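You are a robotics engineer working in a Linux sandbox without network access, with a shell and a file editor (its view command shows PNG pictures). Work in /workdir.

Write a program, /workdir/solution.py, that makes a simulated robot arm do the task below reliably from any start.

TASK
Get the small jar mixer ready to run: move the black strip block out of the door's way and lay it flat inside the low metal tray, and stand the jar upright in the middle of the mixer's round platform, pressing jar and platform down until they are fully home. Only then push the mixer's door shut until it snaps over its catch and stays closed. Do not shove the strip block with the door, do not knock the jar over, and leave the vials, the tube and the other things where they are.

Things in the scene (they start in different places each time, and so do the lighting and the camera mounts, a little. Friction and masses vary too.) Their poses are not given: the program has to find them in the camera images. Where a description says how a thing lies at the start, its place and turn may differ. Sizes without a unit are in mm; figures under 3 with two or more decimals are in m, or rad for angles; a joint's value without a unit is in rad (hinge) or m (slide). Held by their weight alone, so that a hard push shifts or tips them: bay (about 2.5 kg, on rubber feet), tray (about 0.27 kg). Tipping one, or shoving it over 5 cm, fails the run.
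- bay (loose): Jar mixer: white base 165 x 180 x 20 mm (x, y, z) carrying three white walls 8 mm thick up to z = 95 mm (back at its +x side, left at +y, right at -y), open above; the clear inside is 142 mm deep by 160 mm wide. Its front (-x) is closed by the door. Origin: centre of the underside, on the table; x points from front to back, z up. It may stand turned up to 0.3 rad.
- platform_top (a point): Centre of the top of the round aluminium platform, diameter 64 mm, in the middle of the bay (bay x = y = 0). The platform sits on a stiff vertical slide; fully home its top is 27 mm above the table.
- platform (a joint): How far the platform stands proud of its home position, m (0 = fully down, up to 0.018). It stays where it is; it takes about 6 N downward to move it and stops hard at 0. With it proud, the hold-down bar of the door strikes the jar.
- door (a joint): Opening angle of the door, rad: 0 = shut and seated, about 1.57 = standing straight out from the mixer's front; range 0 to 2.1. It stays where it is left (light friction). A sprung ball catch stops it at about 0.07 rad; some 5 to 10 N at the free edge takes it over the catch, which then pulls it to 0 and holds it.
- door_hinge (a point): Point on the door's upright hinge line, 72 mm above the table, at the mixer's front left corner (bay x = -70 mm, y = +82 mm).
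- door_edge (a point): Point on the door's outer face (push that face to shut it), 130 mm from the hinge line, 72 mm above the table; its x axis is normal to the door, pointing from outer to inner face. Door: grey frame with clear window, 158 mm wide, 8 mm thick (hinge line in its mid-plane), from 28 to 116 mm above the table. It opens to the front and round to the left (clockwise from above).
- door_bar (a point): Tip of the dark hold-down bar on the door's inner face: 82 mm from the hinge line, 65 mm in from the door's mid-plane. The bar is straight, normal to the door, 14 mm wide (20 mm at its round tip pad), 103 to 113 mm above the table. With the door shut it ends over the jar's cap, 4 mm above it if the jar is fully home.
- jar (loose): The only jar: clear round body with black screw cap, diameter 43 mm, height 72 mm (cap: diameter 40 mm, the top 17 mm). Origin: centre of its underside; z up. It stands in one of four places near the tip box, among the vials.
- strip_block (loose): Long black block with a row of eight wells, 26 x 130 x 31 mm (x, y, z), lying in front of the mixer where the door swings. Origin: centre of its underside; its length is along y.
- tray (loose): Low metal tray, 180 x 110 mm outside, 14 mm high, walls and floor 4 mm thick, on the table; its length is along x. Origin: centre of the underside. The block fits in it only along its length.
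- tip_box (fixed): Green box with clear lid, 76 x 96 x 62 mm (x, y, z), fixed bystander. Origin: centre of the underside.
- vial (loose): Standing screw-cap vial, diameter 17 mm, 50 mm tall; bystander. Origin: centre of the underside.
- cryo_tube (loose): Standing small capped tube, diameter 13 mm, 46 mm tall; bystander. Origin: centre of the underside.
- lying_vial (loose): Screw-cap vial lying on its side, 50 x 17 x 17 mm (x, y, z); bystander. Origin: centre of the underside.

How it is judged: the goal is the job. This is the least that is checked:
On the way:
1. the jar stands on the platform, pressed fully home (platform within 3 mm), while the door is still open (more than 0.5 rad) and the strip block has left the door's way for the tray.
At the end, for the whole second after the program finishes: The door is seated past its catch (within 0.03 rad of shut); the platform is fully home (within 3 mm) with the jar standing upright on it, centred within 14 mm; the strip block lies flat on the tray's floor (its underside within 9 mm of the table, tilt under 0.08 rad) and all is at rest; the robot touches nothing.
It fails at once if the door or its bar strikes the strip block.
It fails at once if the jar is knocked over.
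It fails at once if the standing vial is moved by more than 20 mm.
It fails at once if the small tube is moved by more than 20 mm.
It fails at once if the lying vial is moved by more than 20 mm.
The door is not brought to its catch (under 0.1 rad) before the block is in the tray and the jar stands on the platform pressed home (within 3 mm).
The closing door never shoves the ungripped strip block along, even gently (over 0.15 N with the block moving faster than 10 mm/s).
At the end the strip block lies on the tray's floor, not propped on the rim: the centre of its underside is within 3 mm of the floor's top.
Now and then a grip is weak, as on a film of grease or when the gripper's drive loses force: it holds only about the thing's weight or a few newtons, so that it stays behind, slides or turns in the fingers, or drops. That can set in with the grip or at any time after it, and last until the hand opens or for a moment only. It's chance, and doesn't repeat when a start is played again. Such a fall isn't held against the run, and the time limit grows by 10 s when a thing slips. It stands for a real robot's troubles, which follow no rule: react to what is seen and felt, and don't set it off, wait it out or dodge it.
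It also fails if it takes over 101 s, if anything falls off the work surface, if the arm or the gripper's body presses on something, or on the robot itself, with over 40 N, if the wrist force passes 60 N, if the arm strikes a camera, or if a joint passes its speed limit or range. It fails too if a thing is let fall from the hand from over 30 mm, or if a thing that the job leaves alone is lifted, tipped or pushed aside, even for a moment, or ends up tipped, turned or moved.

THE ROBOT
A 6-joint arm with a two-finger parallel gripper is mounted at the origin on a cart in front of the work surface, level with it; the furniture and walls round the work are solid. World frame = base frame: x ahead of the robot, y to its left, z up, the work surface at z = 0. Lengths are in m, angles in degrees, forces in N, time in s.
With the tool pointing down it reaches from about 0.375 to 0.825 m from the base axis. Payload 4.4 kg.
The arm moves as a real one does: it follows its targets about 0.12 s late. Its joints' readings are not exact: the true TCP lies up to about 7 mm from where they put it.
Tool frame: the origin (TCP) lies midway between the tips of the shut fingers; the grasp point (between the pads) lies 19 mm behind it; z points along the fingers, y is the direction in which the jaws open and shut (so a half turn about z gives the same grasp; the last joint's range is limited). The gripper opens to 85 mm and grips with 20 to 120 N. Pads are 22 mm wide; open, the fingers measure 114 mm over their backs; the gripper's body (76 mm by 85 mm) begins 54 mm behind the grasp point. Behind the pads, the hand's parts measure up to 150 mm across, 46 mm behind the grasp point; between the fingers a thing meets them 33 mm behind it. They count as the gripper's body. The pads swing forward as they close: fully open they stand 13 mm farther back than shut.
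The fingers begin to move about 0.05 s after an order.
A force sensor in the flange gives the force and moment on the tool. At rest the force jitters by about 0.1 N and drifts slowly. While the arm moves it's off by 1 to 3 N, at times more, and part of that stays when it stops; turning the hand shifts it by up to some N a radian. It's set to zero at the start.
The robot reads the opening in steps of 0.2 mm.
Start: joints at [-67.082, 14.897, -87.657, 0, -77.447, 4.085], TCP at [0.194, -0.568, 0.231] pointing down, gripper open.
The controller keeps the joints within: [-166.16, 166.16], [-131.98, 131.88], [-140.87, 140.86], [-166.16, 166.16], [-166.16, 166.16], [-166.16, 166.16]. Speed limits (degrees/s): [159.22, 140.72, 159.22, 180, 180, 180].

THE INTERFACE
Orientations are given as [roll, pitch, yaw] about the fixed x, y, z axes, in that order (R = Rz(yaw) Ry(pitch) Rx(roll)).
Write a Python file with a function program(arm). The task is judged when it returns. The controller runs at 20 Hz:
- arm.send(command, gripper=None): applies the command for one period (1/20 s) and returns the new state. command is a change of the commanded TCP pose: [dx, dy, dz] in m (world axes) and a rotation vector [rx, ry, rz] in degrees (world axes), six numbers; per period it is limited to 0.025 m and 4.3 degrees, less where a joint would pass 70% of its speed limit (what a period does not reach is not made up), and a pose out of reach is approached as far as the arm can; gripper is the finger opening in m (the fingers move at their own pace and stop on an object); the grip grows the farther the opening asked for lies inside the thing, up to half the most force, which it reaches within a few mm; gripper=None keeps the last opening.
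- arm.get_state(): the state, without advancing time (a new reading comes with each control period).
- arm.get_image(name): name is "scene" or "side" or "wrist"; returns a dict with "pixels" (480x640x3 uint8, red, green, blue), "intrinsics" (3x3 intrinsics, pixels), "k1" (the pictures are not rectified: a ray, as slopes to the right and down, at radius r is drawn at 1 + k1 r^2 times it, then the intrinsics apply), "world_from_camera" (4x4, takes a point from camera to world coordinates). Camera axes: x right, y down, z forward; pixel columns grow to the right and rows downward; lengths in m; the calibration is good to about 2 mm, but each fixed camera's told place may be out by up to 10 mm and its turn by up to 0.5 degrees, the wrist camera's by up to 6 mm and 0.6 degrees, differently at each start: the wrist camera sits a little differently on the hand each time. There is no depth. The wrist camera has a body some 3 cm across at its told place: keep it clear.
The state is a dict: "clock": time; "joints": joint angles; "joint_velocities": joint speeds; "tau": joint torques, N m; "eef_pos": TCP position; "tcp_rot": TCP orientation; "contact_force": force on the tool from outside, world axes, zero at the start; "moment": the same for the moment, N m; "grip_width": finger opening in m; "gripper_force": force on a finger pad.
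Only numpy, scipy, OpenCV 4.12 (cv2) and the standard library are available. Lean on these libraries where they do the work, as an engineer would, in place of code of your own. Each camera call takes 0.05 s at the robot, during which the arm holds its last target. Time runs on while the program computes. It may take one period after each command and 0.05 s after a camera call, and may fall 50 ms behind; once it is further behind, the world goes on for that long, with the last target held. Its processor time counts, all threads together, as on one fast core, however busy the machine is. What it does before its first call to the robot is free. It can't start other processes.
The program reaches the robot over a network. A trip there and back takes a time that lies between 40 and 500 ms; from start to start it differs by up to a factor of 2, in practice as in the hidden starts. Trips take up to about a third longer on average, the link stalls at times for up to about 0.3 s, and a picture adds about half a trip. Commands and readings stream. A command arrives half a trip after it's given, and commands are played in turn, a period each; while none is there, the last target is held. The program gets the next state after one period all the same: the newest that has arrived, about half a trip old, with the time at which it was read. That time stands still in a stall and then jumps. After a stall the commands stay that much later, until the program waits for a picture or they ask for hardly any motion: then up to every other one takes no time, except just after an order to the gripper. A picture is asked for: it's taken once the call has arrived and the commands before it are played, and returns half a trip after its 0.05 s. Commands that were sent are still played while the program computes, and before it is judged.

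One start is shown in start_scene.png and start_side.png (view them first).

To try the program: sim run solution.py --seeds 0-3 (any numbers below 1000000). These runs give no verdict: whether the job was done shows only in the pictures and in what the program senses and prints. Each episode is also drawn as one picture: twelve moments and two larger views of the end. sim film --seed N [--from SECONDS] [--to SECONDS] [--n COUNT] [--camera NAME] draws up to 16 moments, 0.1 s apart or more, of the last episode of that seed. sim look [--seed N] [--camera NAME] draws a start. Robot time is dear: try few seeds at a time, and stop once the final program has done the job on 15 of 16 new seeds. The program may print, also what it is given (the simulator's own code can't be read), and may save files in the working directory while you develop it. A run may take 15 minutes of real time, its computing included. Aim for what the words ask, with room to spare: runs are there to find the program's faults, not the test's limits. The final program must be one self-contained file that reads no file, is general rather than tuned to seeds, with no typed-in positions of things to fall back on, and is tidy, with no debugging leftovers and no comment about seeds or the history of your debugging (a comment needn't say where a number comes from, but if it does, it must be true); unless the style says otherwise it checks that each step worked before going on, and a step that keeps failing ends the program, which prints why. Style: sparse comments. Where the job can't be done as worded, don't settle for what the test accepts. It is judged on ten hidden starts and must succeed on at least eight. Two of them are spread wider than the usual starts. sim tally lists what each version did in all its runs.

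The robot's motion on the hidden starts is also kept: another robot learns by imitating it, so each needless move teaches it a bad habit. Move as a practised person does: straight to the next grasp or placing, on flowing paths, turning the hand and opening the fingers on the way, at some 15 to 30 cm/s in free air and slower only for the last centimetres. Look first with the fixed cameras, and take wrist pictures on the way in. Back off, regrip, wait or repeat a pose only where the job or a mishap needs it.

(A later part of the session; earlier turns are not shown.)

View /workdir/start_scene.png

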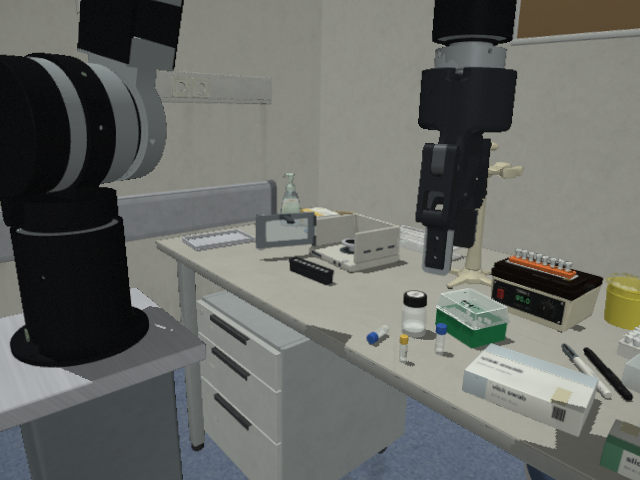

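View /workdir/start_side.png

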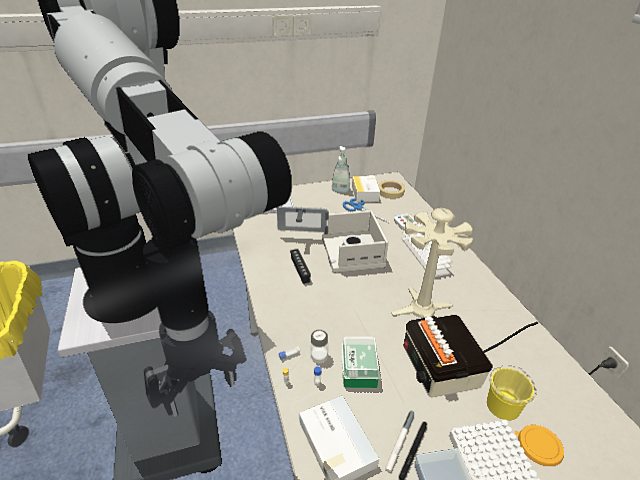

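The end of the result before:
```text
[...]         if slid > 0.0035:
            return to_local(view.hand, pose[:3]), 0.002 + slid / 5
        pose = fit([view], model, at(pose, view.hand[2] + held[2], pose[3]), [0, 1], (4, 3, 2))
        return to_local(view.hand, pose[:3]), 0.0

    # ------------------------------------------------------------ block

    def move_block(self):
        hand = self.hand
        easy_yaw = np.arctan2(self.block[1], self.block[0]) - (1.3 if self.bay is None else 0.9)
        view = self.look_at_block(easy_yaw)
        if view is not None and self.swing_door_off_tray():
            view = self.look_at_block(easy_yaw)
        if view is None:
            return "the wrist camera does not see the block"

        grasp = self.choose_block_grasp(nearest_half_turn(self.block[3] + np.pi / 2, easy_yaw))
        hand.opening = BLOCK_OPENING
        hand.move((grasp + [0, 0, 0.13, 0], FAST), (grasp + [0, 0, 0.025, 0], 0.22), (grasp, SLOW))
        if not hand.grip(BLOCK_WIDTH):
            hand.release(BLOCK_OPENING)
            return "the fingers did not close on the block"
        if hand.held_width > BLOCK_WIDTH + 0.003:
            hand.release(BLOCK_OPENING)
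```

```bash
cd /workdir && sim run solution.py --seeds 200-203
```

```text
seed 200: ran (31.0 s, 0.48 s of it while the program computed)
  peaks (forces smoothed over 0.04 s; joint_speed as a share of its limit): {'wrist_N': 30.57, 'joint_speed': 0.37}
  printed:
    Done: block in the tray, jar pressed home, door shut.
seed 201: ran (31.06 s, 0.53 s of it while the program computed)
  peaks (forces smoothed over 0.04 s; joint_speed as a share of its limit): {'wrist_N': 29.79, 'joint_speed': 0.23}
  printed:
    Done: block in the tray, jar pressed home, door shut.
seed 202: ran (30.07 s, 0.49 s of it while the program computed)
  peaks (forces smoothed over 0.04 s; joint_speed as a share of its limit): {'wrist_N': 23.3, 'joint_speed': 0.25}
  printed:
    Done: block in the tray, jar pressed home, door shut.
seed 203: ran (29.9 s, 0.33 s of it while the program computed)
  peaks (forces smoothed over 0.04 s; joint_speed as a share of its limit): {'wrist_N': 23.43, 'joint_speed': 0.35}
  printed:
    Done: block in the tray, jar pressed home, door shut.
seed 200 drawn, picture: /workdir/pics/film_37_200.png
seed 201 drawn, picture: /workdir/pics/film_37_201.png
seed 202 drawn, picture: /workdir/pics/film_37_202.png
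seed 203 drawn, picture: /workdir/pics/film_37_203.png
4 run
```

View /workdir/pics/film_37_200.png

View /workdir/pics/film_37_201.png

View /workdir/pics/film_37_202.png

View /workdir/pics/film_37_203.png

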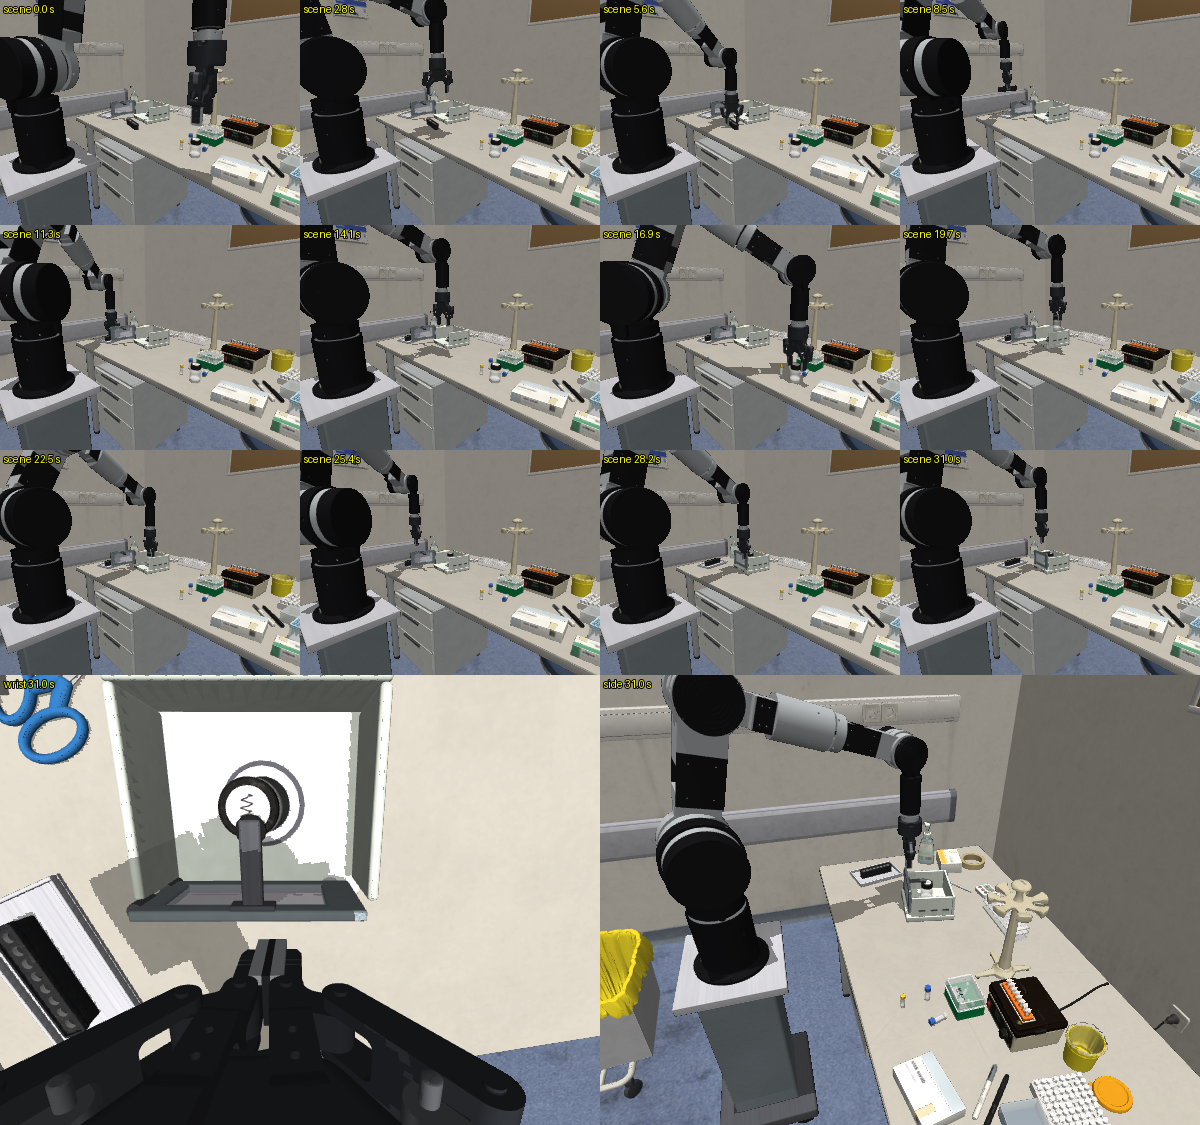

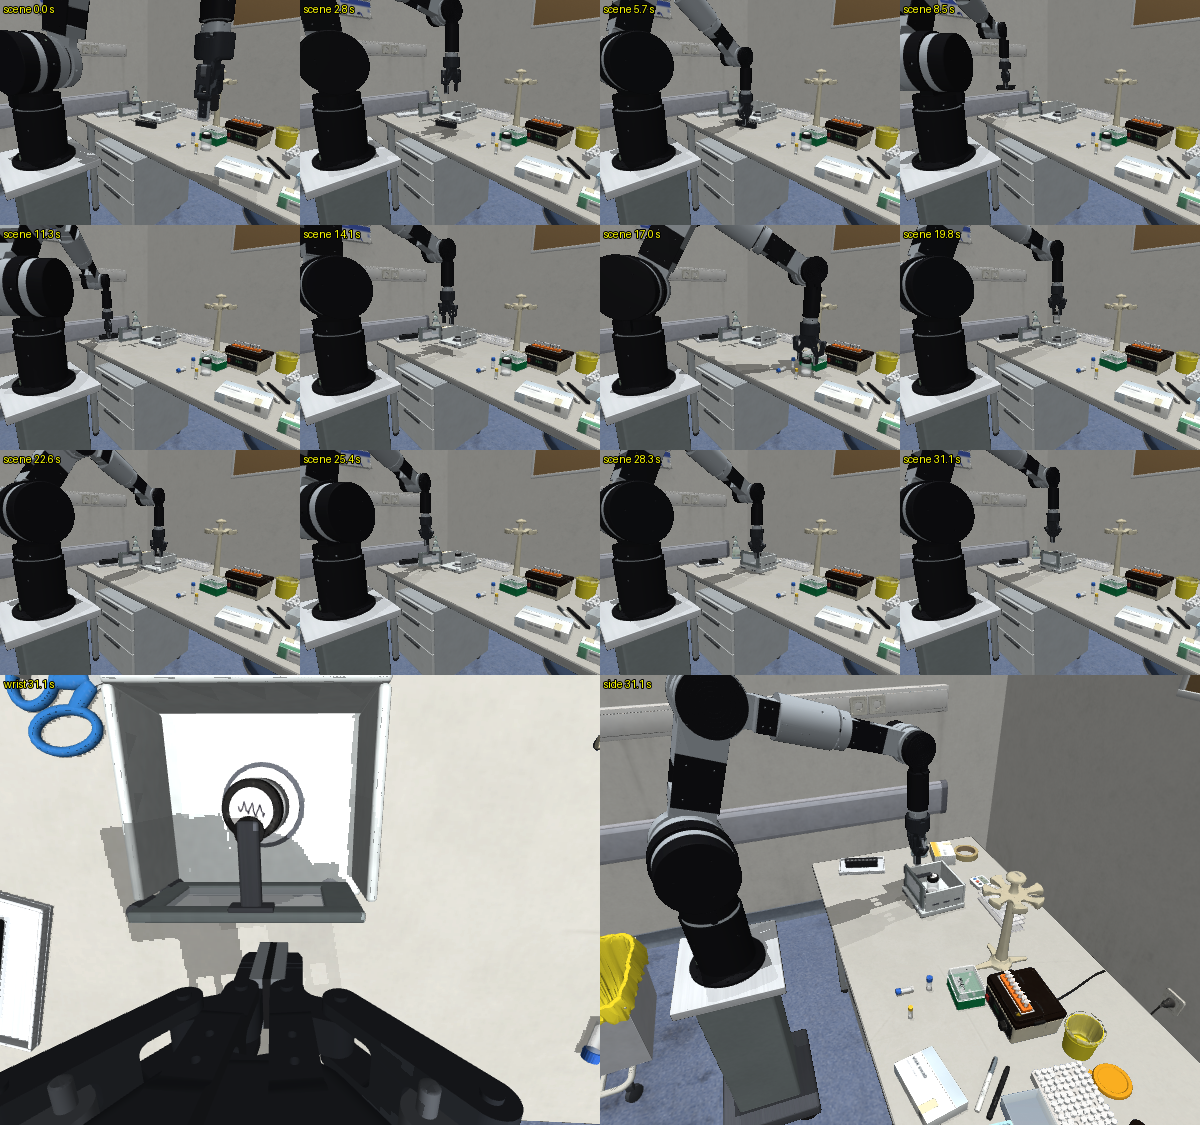

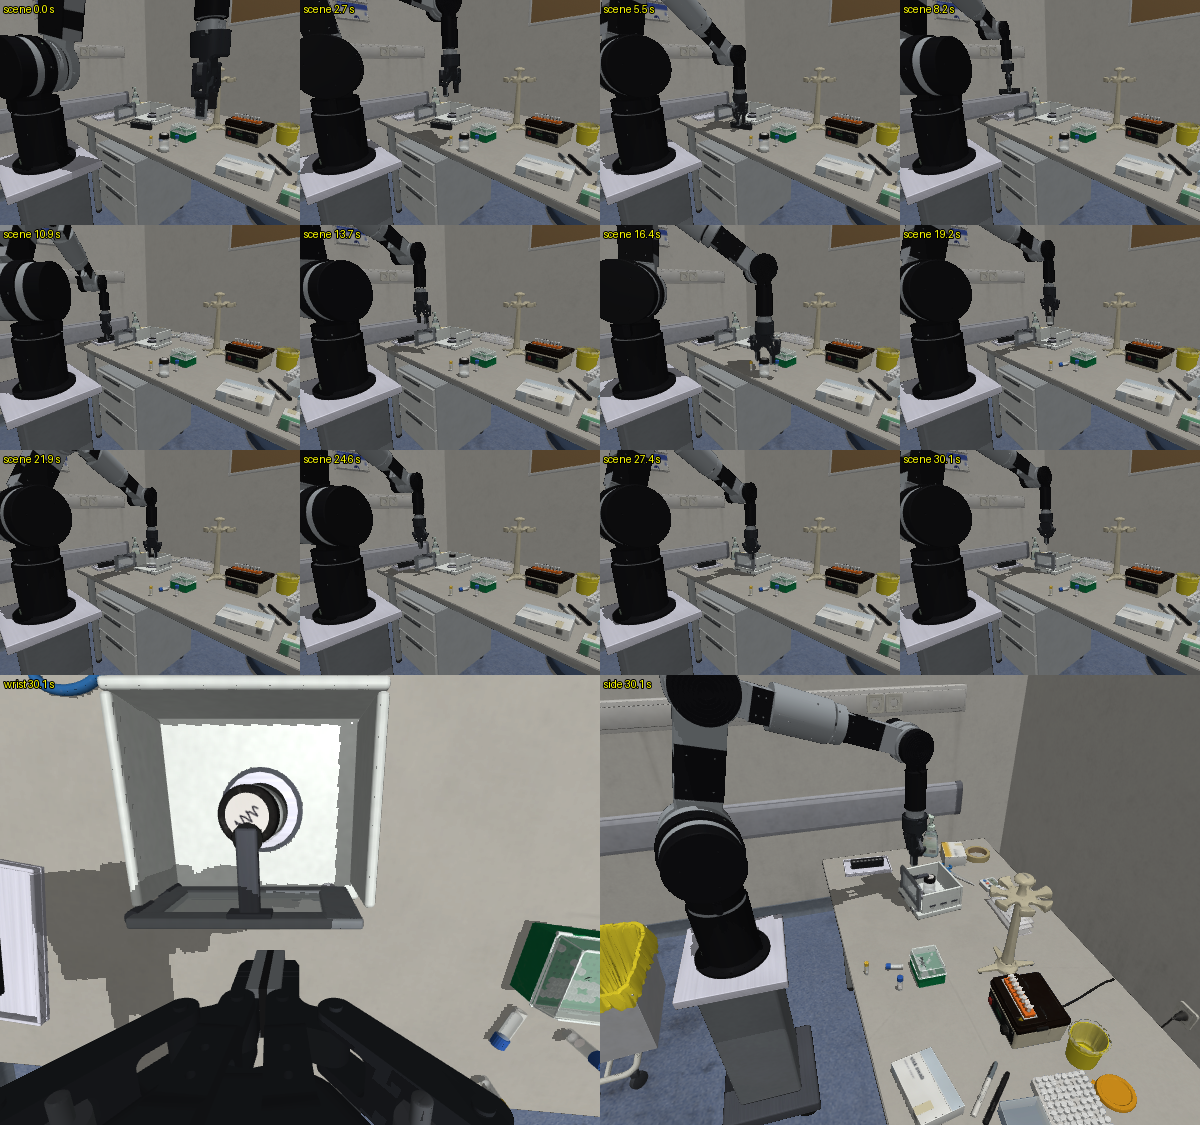

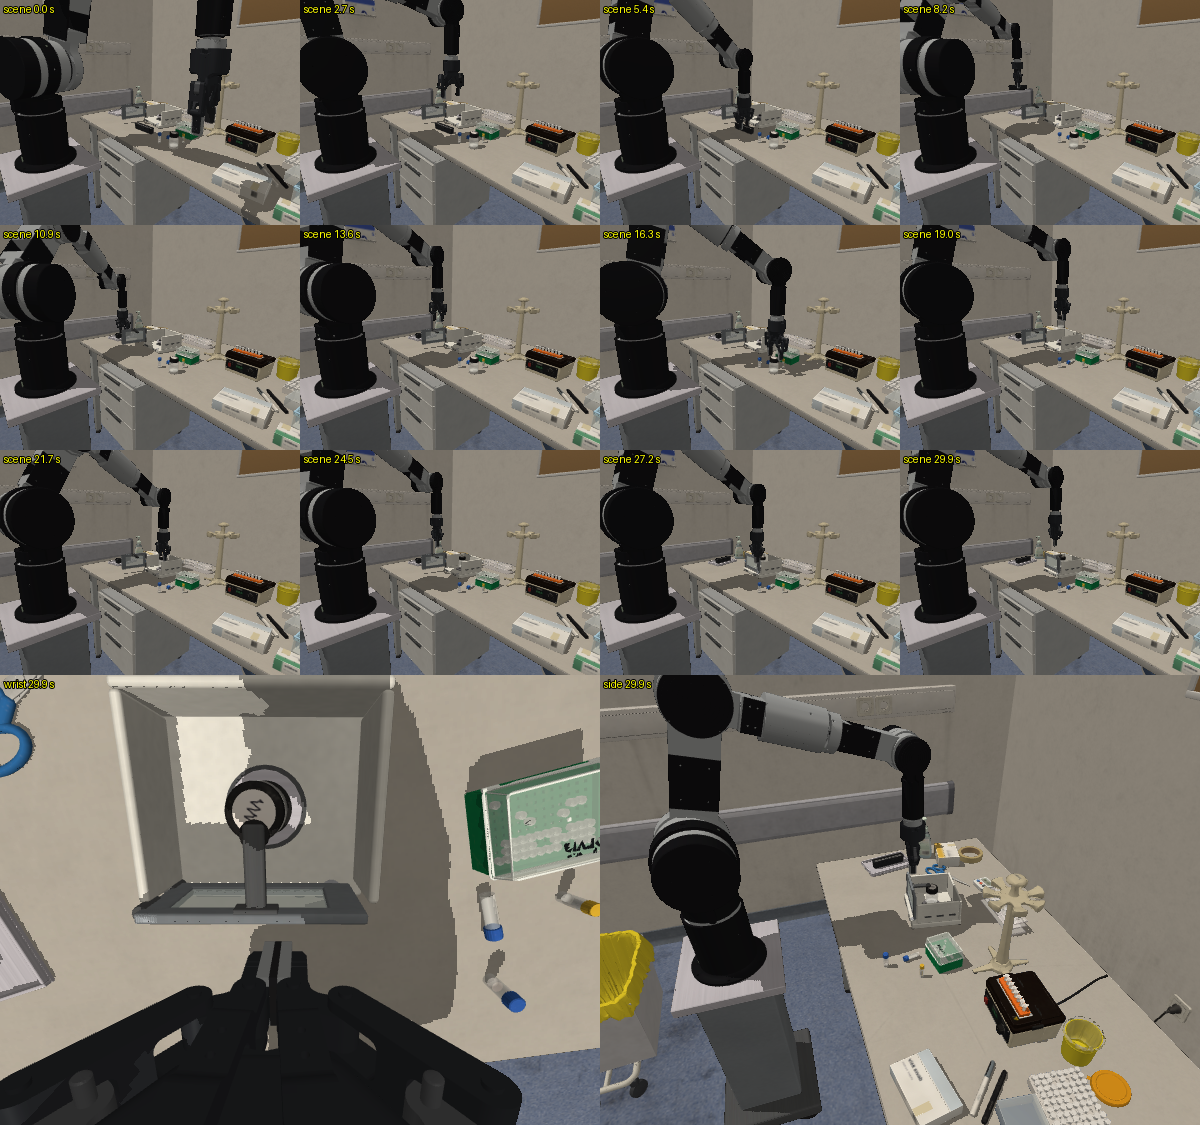

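```bash
cd /workdir && sim run solution.py --seeds 204-209
```

```text
seed 204: ran (31.15 s, 0.44 s of it while the program computed)
  peaks (forces smoothed over 0.04 s; joint_speed as a share of its limit): {'wrist_N': 26.07, 'joint_speed': 0.27}
  printed:
    Done: block in the tray, jar pressed home, door shut.
seed 205: ran (28.72 s, 0.55 s of it while the program computed)
  peaks (forces smoothed over 0.04 s; joint_speed as a share of its limit): {'wrist_N': 24.23, 'joint_speed': 0.35}
  printed:
    Done: block in the tray, jar pressed home, door shut.
seed 206: ran (30.89 s, 0.47 s of it while the program computed)
  peaks (forces smoothed over 0.04 s; joint_speed as a share of its limit): {'wrist_N': 27.73, 'joint_speed': 0.33}
  printed:
    Done: block in the tray, jar pressed home, door shut.
seed 207: ran (30.04 s, 0.39 s of it while the program computed)
  peaks (forces smoothed over 0.04 s; joint_speed as a share of its limit): {'wrist_N': 32.68, 'joint_speed': 0.26}
  printed:
    Done: block in the tray, jar pressed home, door shut.
seed 208: ran (32.95 s, 0.78 s of it while the program computed)
  peaks (forces smoothed over 0.04 s; joint_speed as a share of its limit): {'wrist_N': 25.16, 'joint_speed': 0.34}
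  printed:
    Done: block in the tray, jar pressed home, door shut.
seed 209: ran (31.08 s, 0.54 s of it while the program computed)
  peaks (forces smoothed over 0.04 s; joint_speed as a share of its limit): {'wrist_N': 28.27, 'joint_speed': 0.29}
  printed:
    Done: block in the tray, jar pressed home, door shut.
seed 204 drawn, picture: /workdir/pics/film_43_204.png
seed 205 drawn, picture: /workdir/pics/film_43_205.png
seed 206 drawn, picture: /workdir/pics/film_43_206.png
seed 207 drawn, picture: /workdir/pics/film_43_207.png
seed 208 drawn, picture: /workdir/pics/film_43_208.png
seed 209 drawn, picture: /workdir/pics/film_43_209.png
6 run
```

```bash
cd /workdir && cat > ends.py <<'E'
import cv2,sys,glob,numpy as np
rows=[]
for s in sys.argv[1:]:
    im=cv2.imread(sorted(glob.glob(f'pics/film_*_{s}.png'))[-1])
    w=cv2.resize(im[675:,:600],(480,360));sd=cv2.resize(im[810:1050,780:1100],(480,360),interpolation=cv2.INTER_CUBIC)
    r=np.hstack([w,sd]);cv2.putText(r,s,(400,30),0,1,(0,0,255),2);rows.append(r)
cv2.imwrite('a.png',np.vstack([np.hstack(rows[i:i+2]) for i in range(0,len(rows),2)]))
E
python3 ends.py 204 205 206 207 208 209
```

View /workdir/a.png

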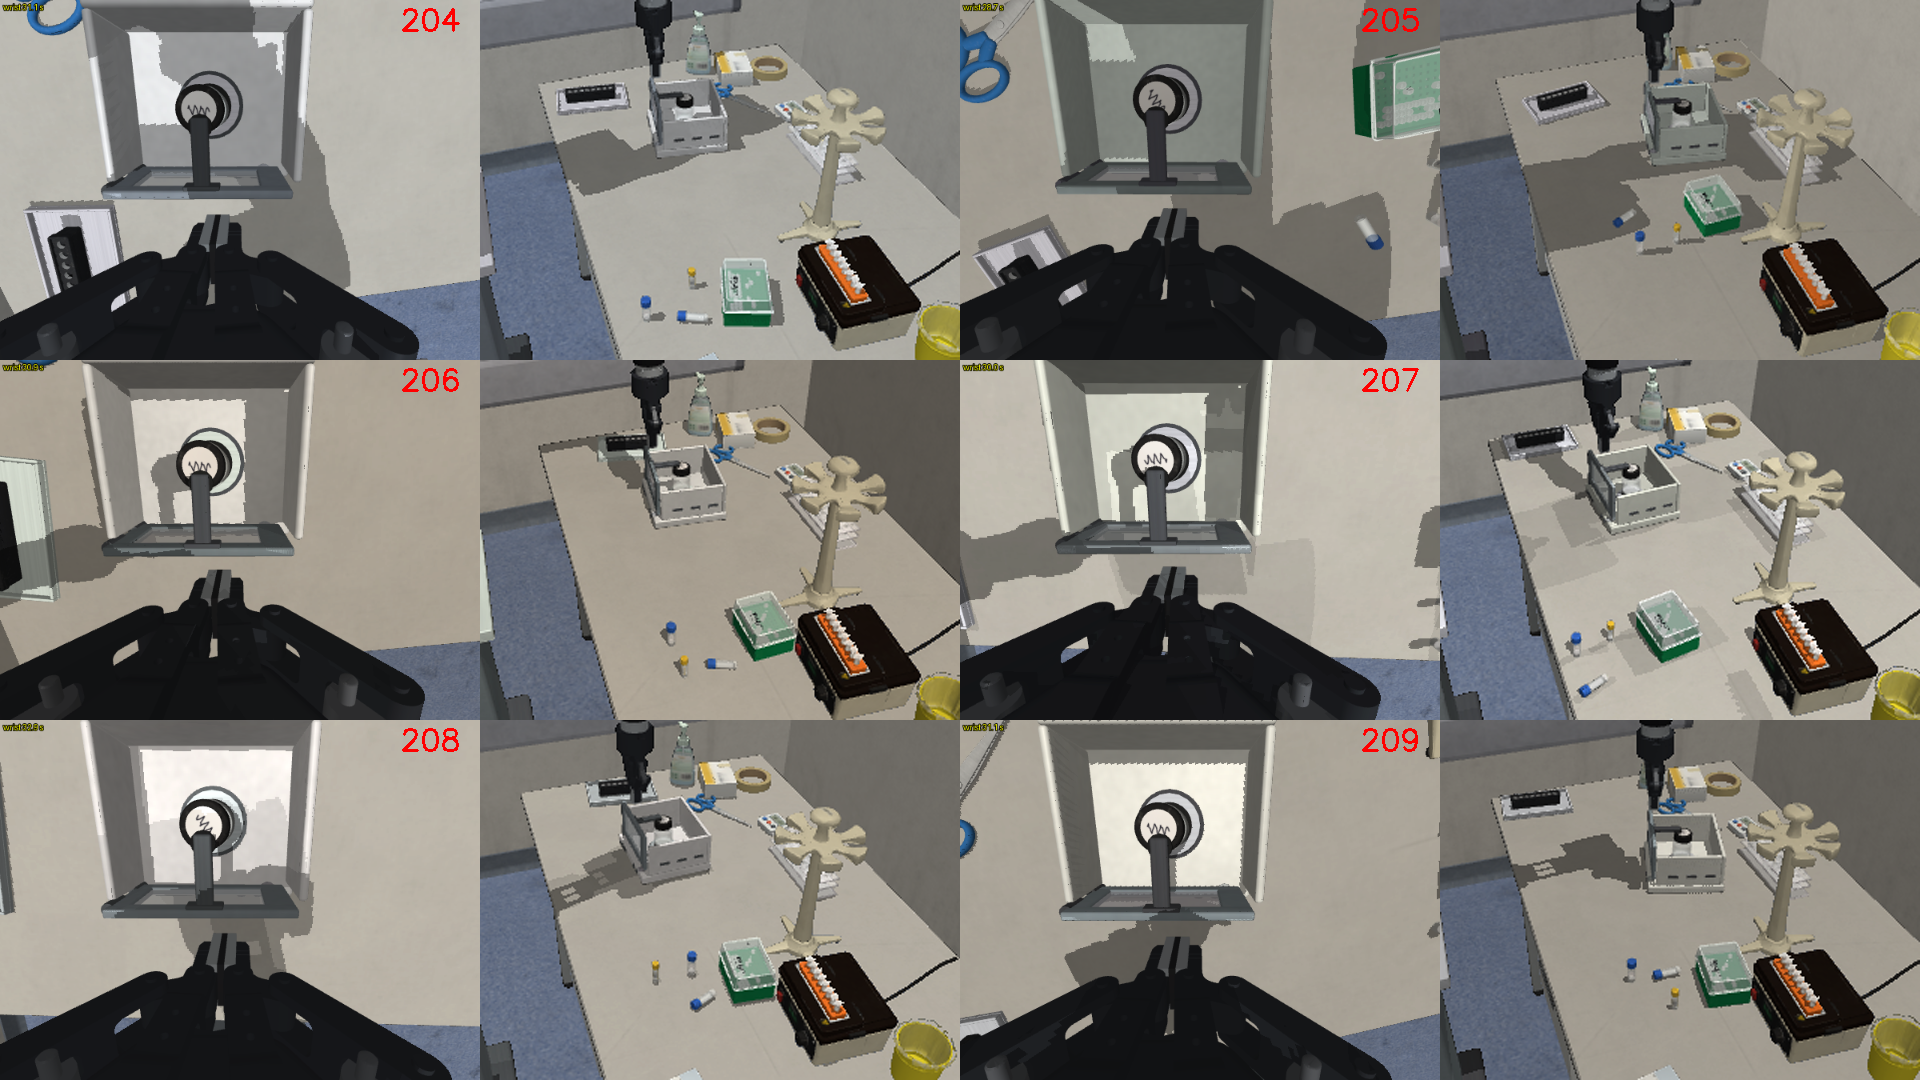

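```bash
cd /workdir && sim run solution.py --seeds 210-215; python3 ends.py 210 211 212 213 214 215; sim tally | tail -3
```

View /workdir/a.png

```text
seed 210: ran (30.48 s, 0.42 s of it while the program computed)
  peaks (forces smoothed over 0.04 s; joint_speed as a share of its limit): {'wrist_N': 23.43, 'joint_speed': 0.37}
  printed:
    Done: block in the tray, jar pressed home, door shut.
seed 211: ran (31.25 s, 0.53 s of it while the program computed)
  peaks (forces smoothed over 0.04 s; joint_speed as a share of its limit): {'wrist_N': 29.26, 'joint_speed': 0.26}
  printed:
    Done: block in the tray, jar pressed home, door shut.
seed 212: ran (35.5 s, 0.43 s of it while the program computed)
  peaks (forces smoothed over 0.04 s; joint_speed as a share of its limit): {'wrist_N': 21.29, 'joint_speed': 0.39}
  printed:
    Trying to stand the jar on the platform and press it home: the jar slipped from the fingers
    Done: block in the tray, jar pressed home, door shut.
seed 213: ran (38.24 s, 0.42 s of it while the program computed)
  peaks (forces smoothed over 0.04 s; joint_speed as a share of its limit): {'wrist_N': 26.83, 'joint_speed': 0.32}
  printed:
    Done: block in the tray, jar pressed home, door shut.
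seed 214: ran (30.86 s, 0.48 s of it while the program computed)
  peaks (forces smoothed over 0.04 s; joint_speed as a share of its limit): {'wrist_N': 23.41, 'joint_speed': 0.27}
  printed:
    Done: block in the tray, jar pressed home, door shut.
seed 215: stopped at 4.31 s: the arm or the gripper's body pressed on something with over 40 N (gripper body on pipette_carousel_c8) (4.31 s)
  peaks (forces smoothed over 0.04 s; joint_speed as a share of its limit): {'wrist_N': 37.87, 'joint_speed': 0.29}
  printed:
    Trying to lay the strip block in the tray: the wrist camera does not see the block
seed 210 drawn, picture: /workdir/pics/film_49_210.png
seed 211 drawn, picture: /workdir/pics/film_49_211.png
seed 212 drawn, picture: /workdir/pics/film_49_212.png
seed 213 drawn, picture: /workdir/pics/film_49_213.png
seed 214 drawn, picture: /workdir/pics/film_49_214.png
seed 215 drawn, picture: /workdir/pics/film_49_215.png
6 run
version 10, dev.py: 8 runs, on seeds 10-17; peak wrist force 34 N, highest fall 0 mm, largest shift of a thing to be left alone 0 mm
version 11, dev.py: 5 runs, on seeds 100,103,118,124,136; peak wrist force 30 N, highest fall 0 mm, largest shift of a thing to be left alone 0 mm
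version 12, solution.py as it stands: 16 runs, on seeds 200-215; peak wrist force 38 N, highest fall 0 mm, largest shift of a thing to be left alone 0 mm
```

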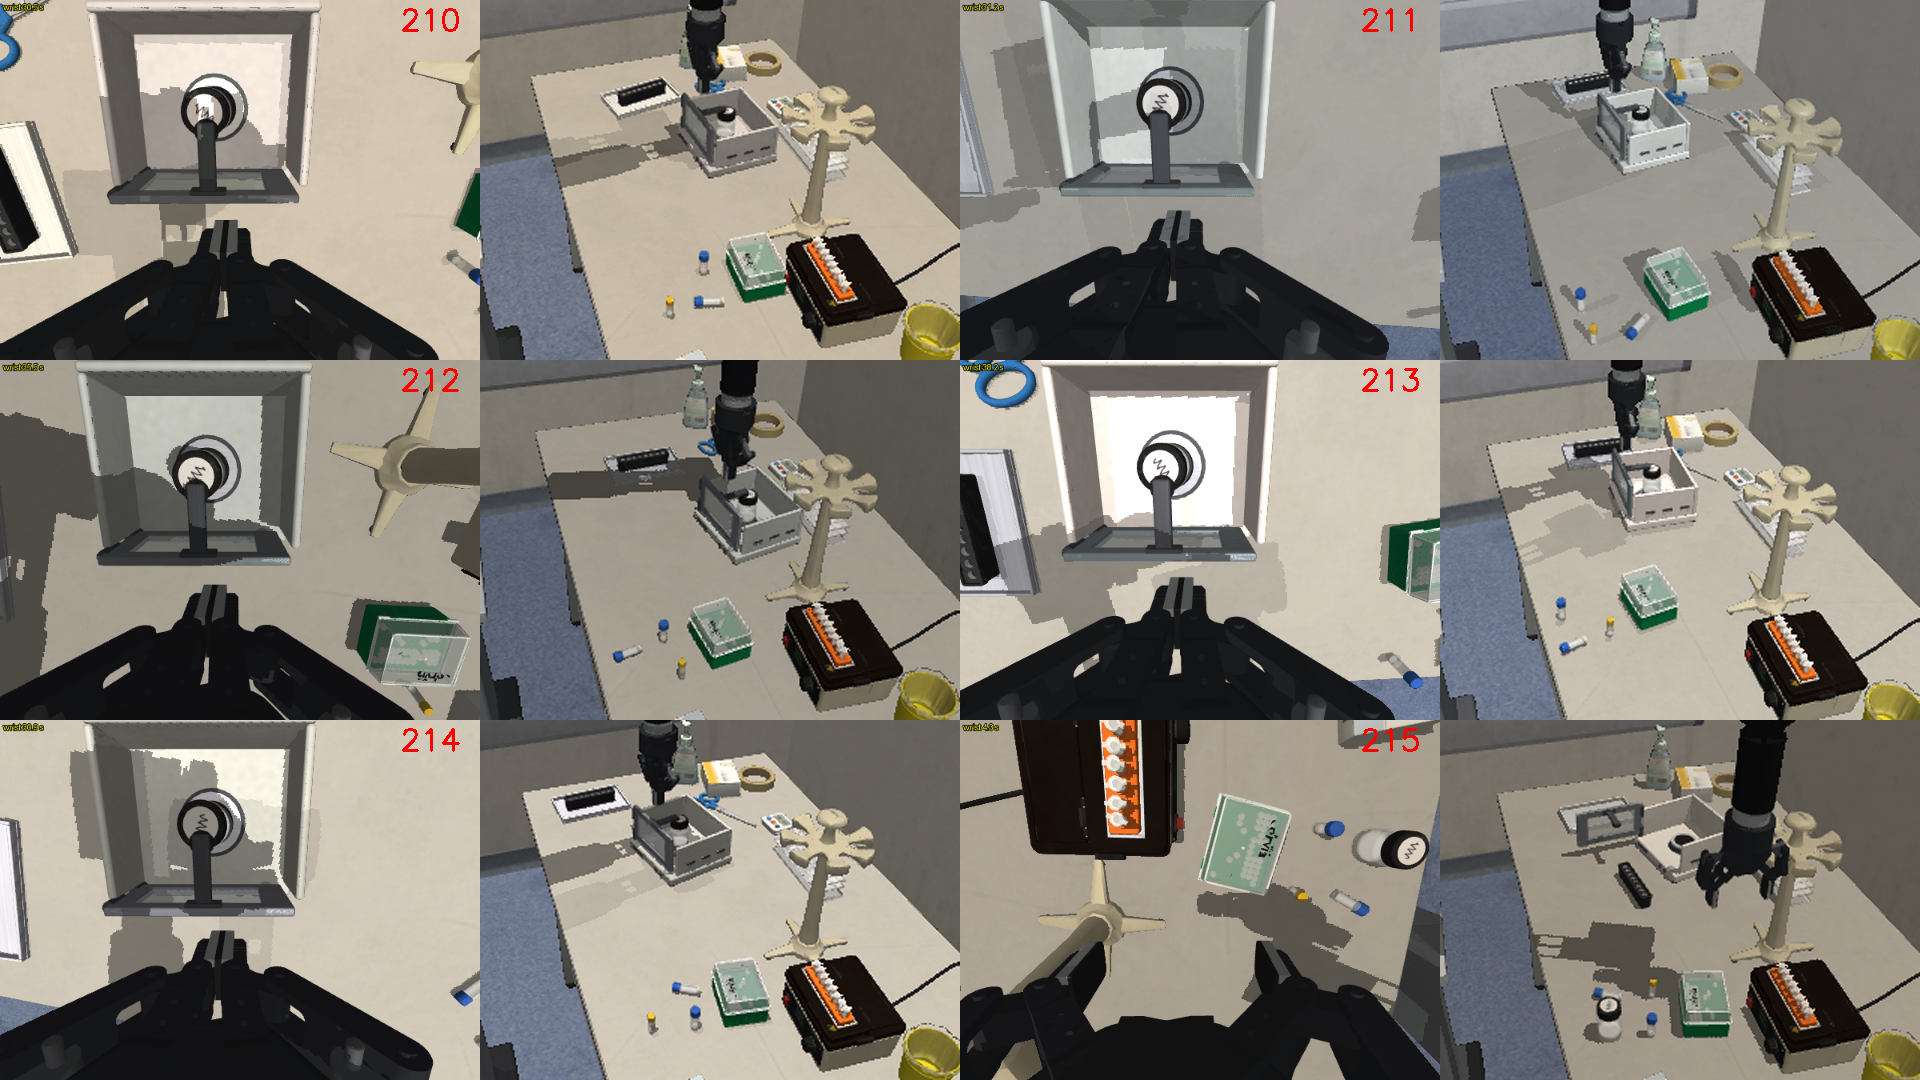

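```bash
cd /workdir && cat t7.py; ls; ls data | head -50; ls pics | grep -v film | head
```

View /workdir/pics/film_49_215.png

```text
from lk import *
tiles=[];t=0
for s,(si,sc) in L.items():
    b=find_block(si);b0=find_block(sc,near=b,within=.12);t0=time.process_time();j=find_jar(si);t+=time.process_time()-t0
    sc.eye=sc.eye+b[:3]-b0[:3];j2=find_jar(sc)
    q,bay=find_bay(si,b);qd,a=find_door([si,sc],bay,np.arange(1.15,2.15,.04))
    for p in (to_world(bay,BAY_HULL),to_world(door_pose(bay,a),DOOR_SLAB.vertices),to_world(b,BLOCK.vertices)): sc.hide(p)
    tr=find_metal_patch(sc,beyond_door(bay),np.arange(-.45,.46,.15))
    J=Job.__new__(Job);J.bay,J.door,J.tray,J.block=bay,a,tr,b;g=J.choose_place(np.zeros(3))[0]
    js=0 if j is None else support([si],CAP,j,.35)*support([si],LABEL,j,.35)
    if js<.6 or g<.03 or qd<.45 or (j2 is not None and np.linalg.norm(j-j2)>.04): print(s,'jar',j,round(js,2),j2,'door %.2f %.2f'%(qd,a),'tray',tr[[0,1,3]],'gap %.3f'%g)
    i1,i0=si.rgb[...,::-1].copy(),sc.rgb[...,::-1].copy()
    if j is not None: draw(i1,si,CAP,j,(0,0,255))
    draw(i1,si,door_model,door_pose(bay,a),(0,255,0));draw(i0,sc,TRAY,tr,(0,0,255));draw(i1,si,TRAY,tr,(255,0,0))
    tiles.append(np.vstack([i1[185:385,240:430],i0[205:285,150:340]]))
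print(t/80)
for k,n in ((0,'a'),(40,'b')): cv2.imwrite(n+'.png',np.vstack([np.hstack(tiles[k+i:k+i+10]) for i in range(0,40,10)]))
a.png
b.png
ctl.py
data
dev.py
devtail.py
ends.py
ev.py
g.py
l.txt
lg.py
lk.py
looks.pkl
looks.txt
out.txt
p0.pkl
pics
pl.py
probe.py
run.sh
show.py
solution.py
start_scene.png
start_side.png
survey.py
t.py
t2.py
t3.py
t4.py
t5.py
t6.py
t7.py
t8.py
t9.py
vis.py
run10.pkl
run100.pkl
run103.pkl
run11.pkl
run118.pkl
run12.pkl
run124.pkl
run13.pkl
run136.pkl
run14.pkl
run15.pkl
run16.pkl
run17.pkl
run5.pkl
run6.pkl
run7.pkl
run8.pkl
run9.pkl
s3.pkl
s4.pkl
s5.pkl
s6.pkl
s7.pkl
s8.pkl
s9.pkl
look_1.png
look_10.png
look_100.png
look_101.png
look_102.png
look_103.png
look_104.png
look_105.png
look_106.png
look_107.png
```

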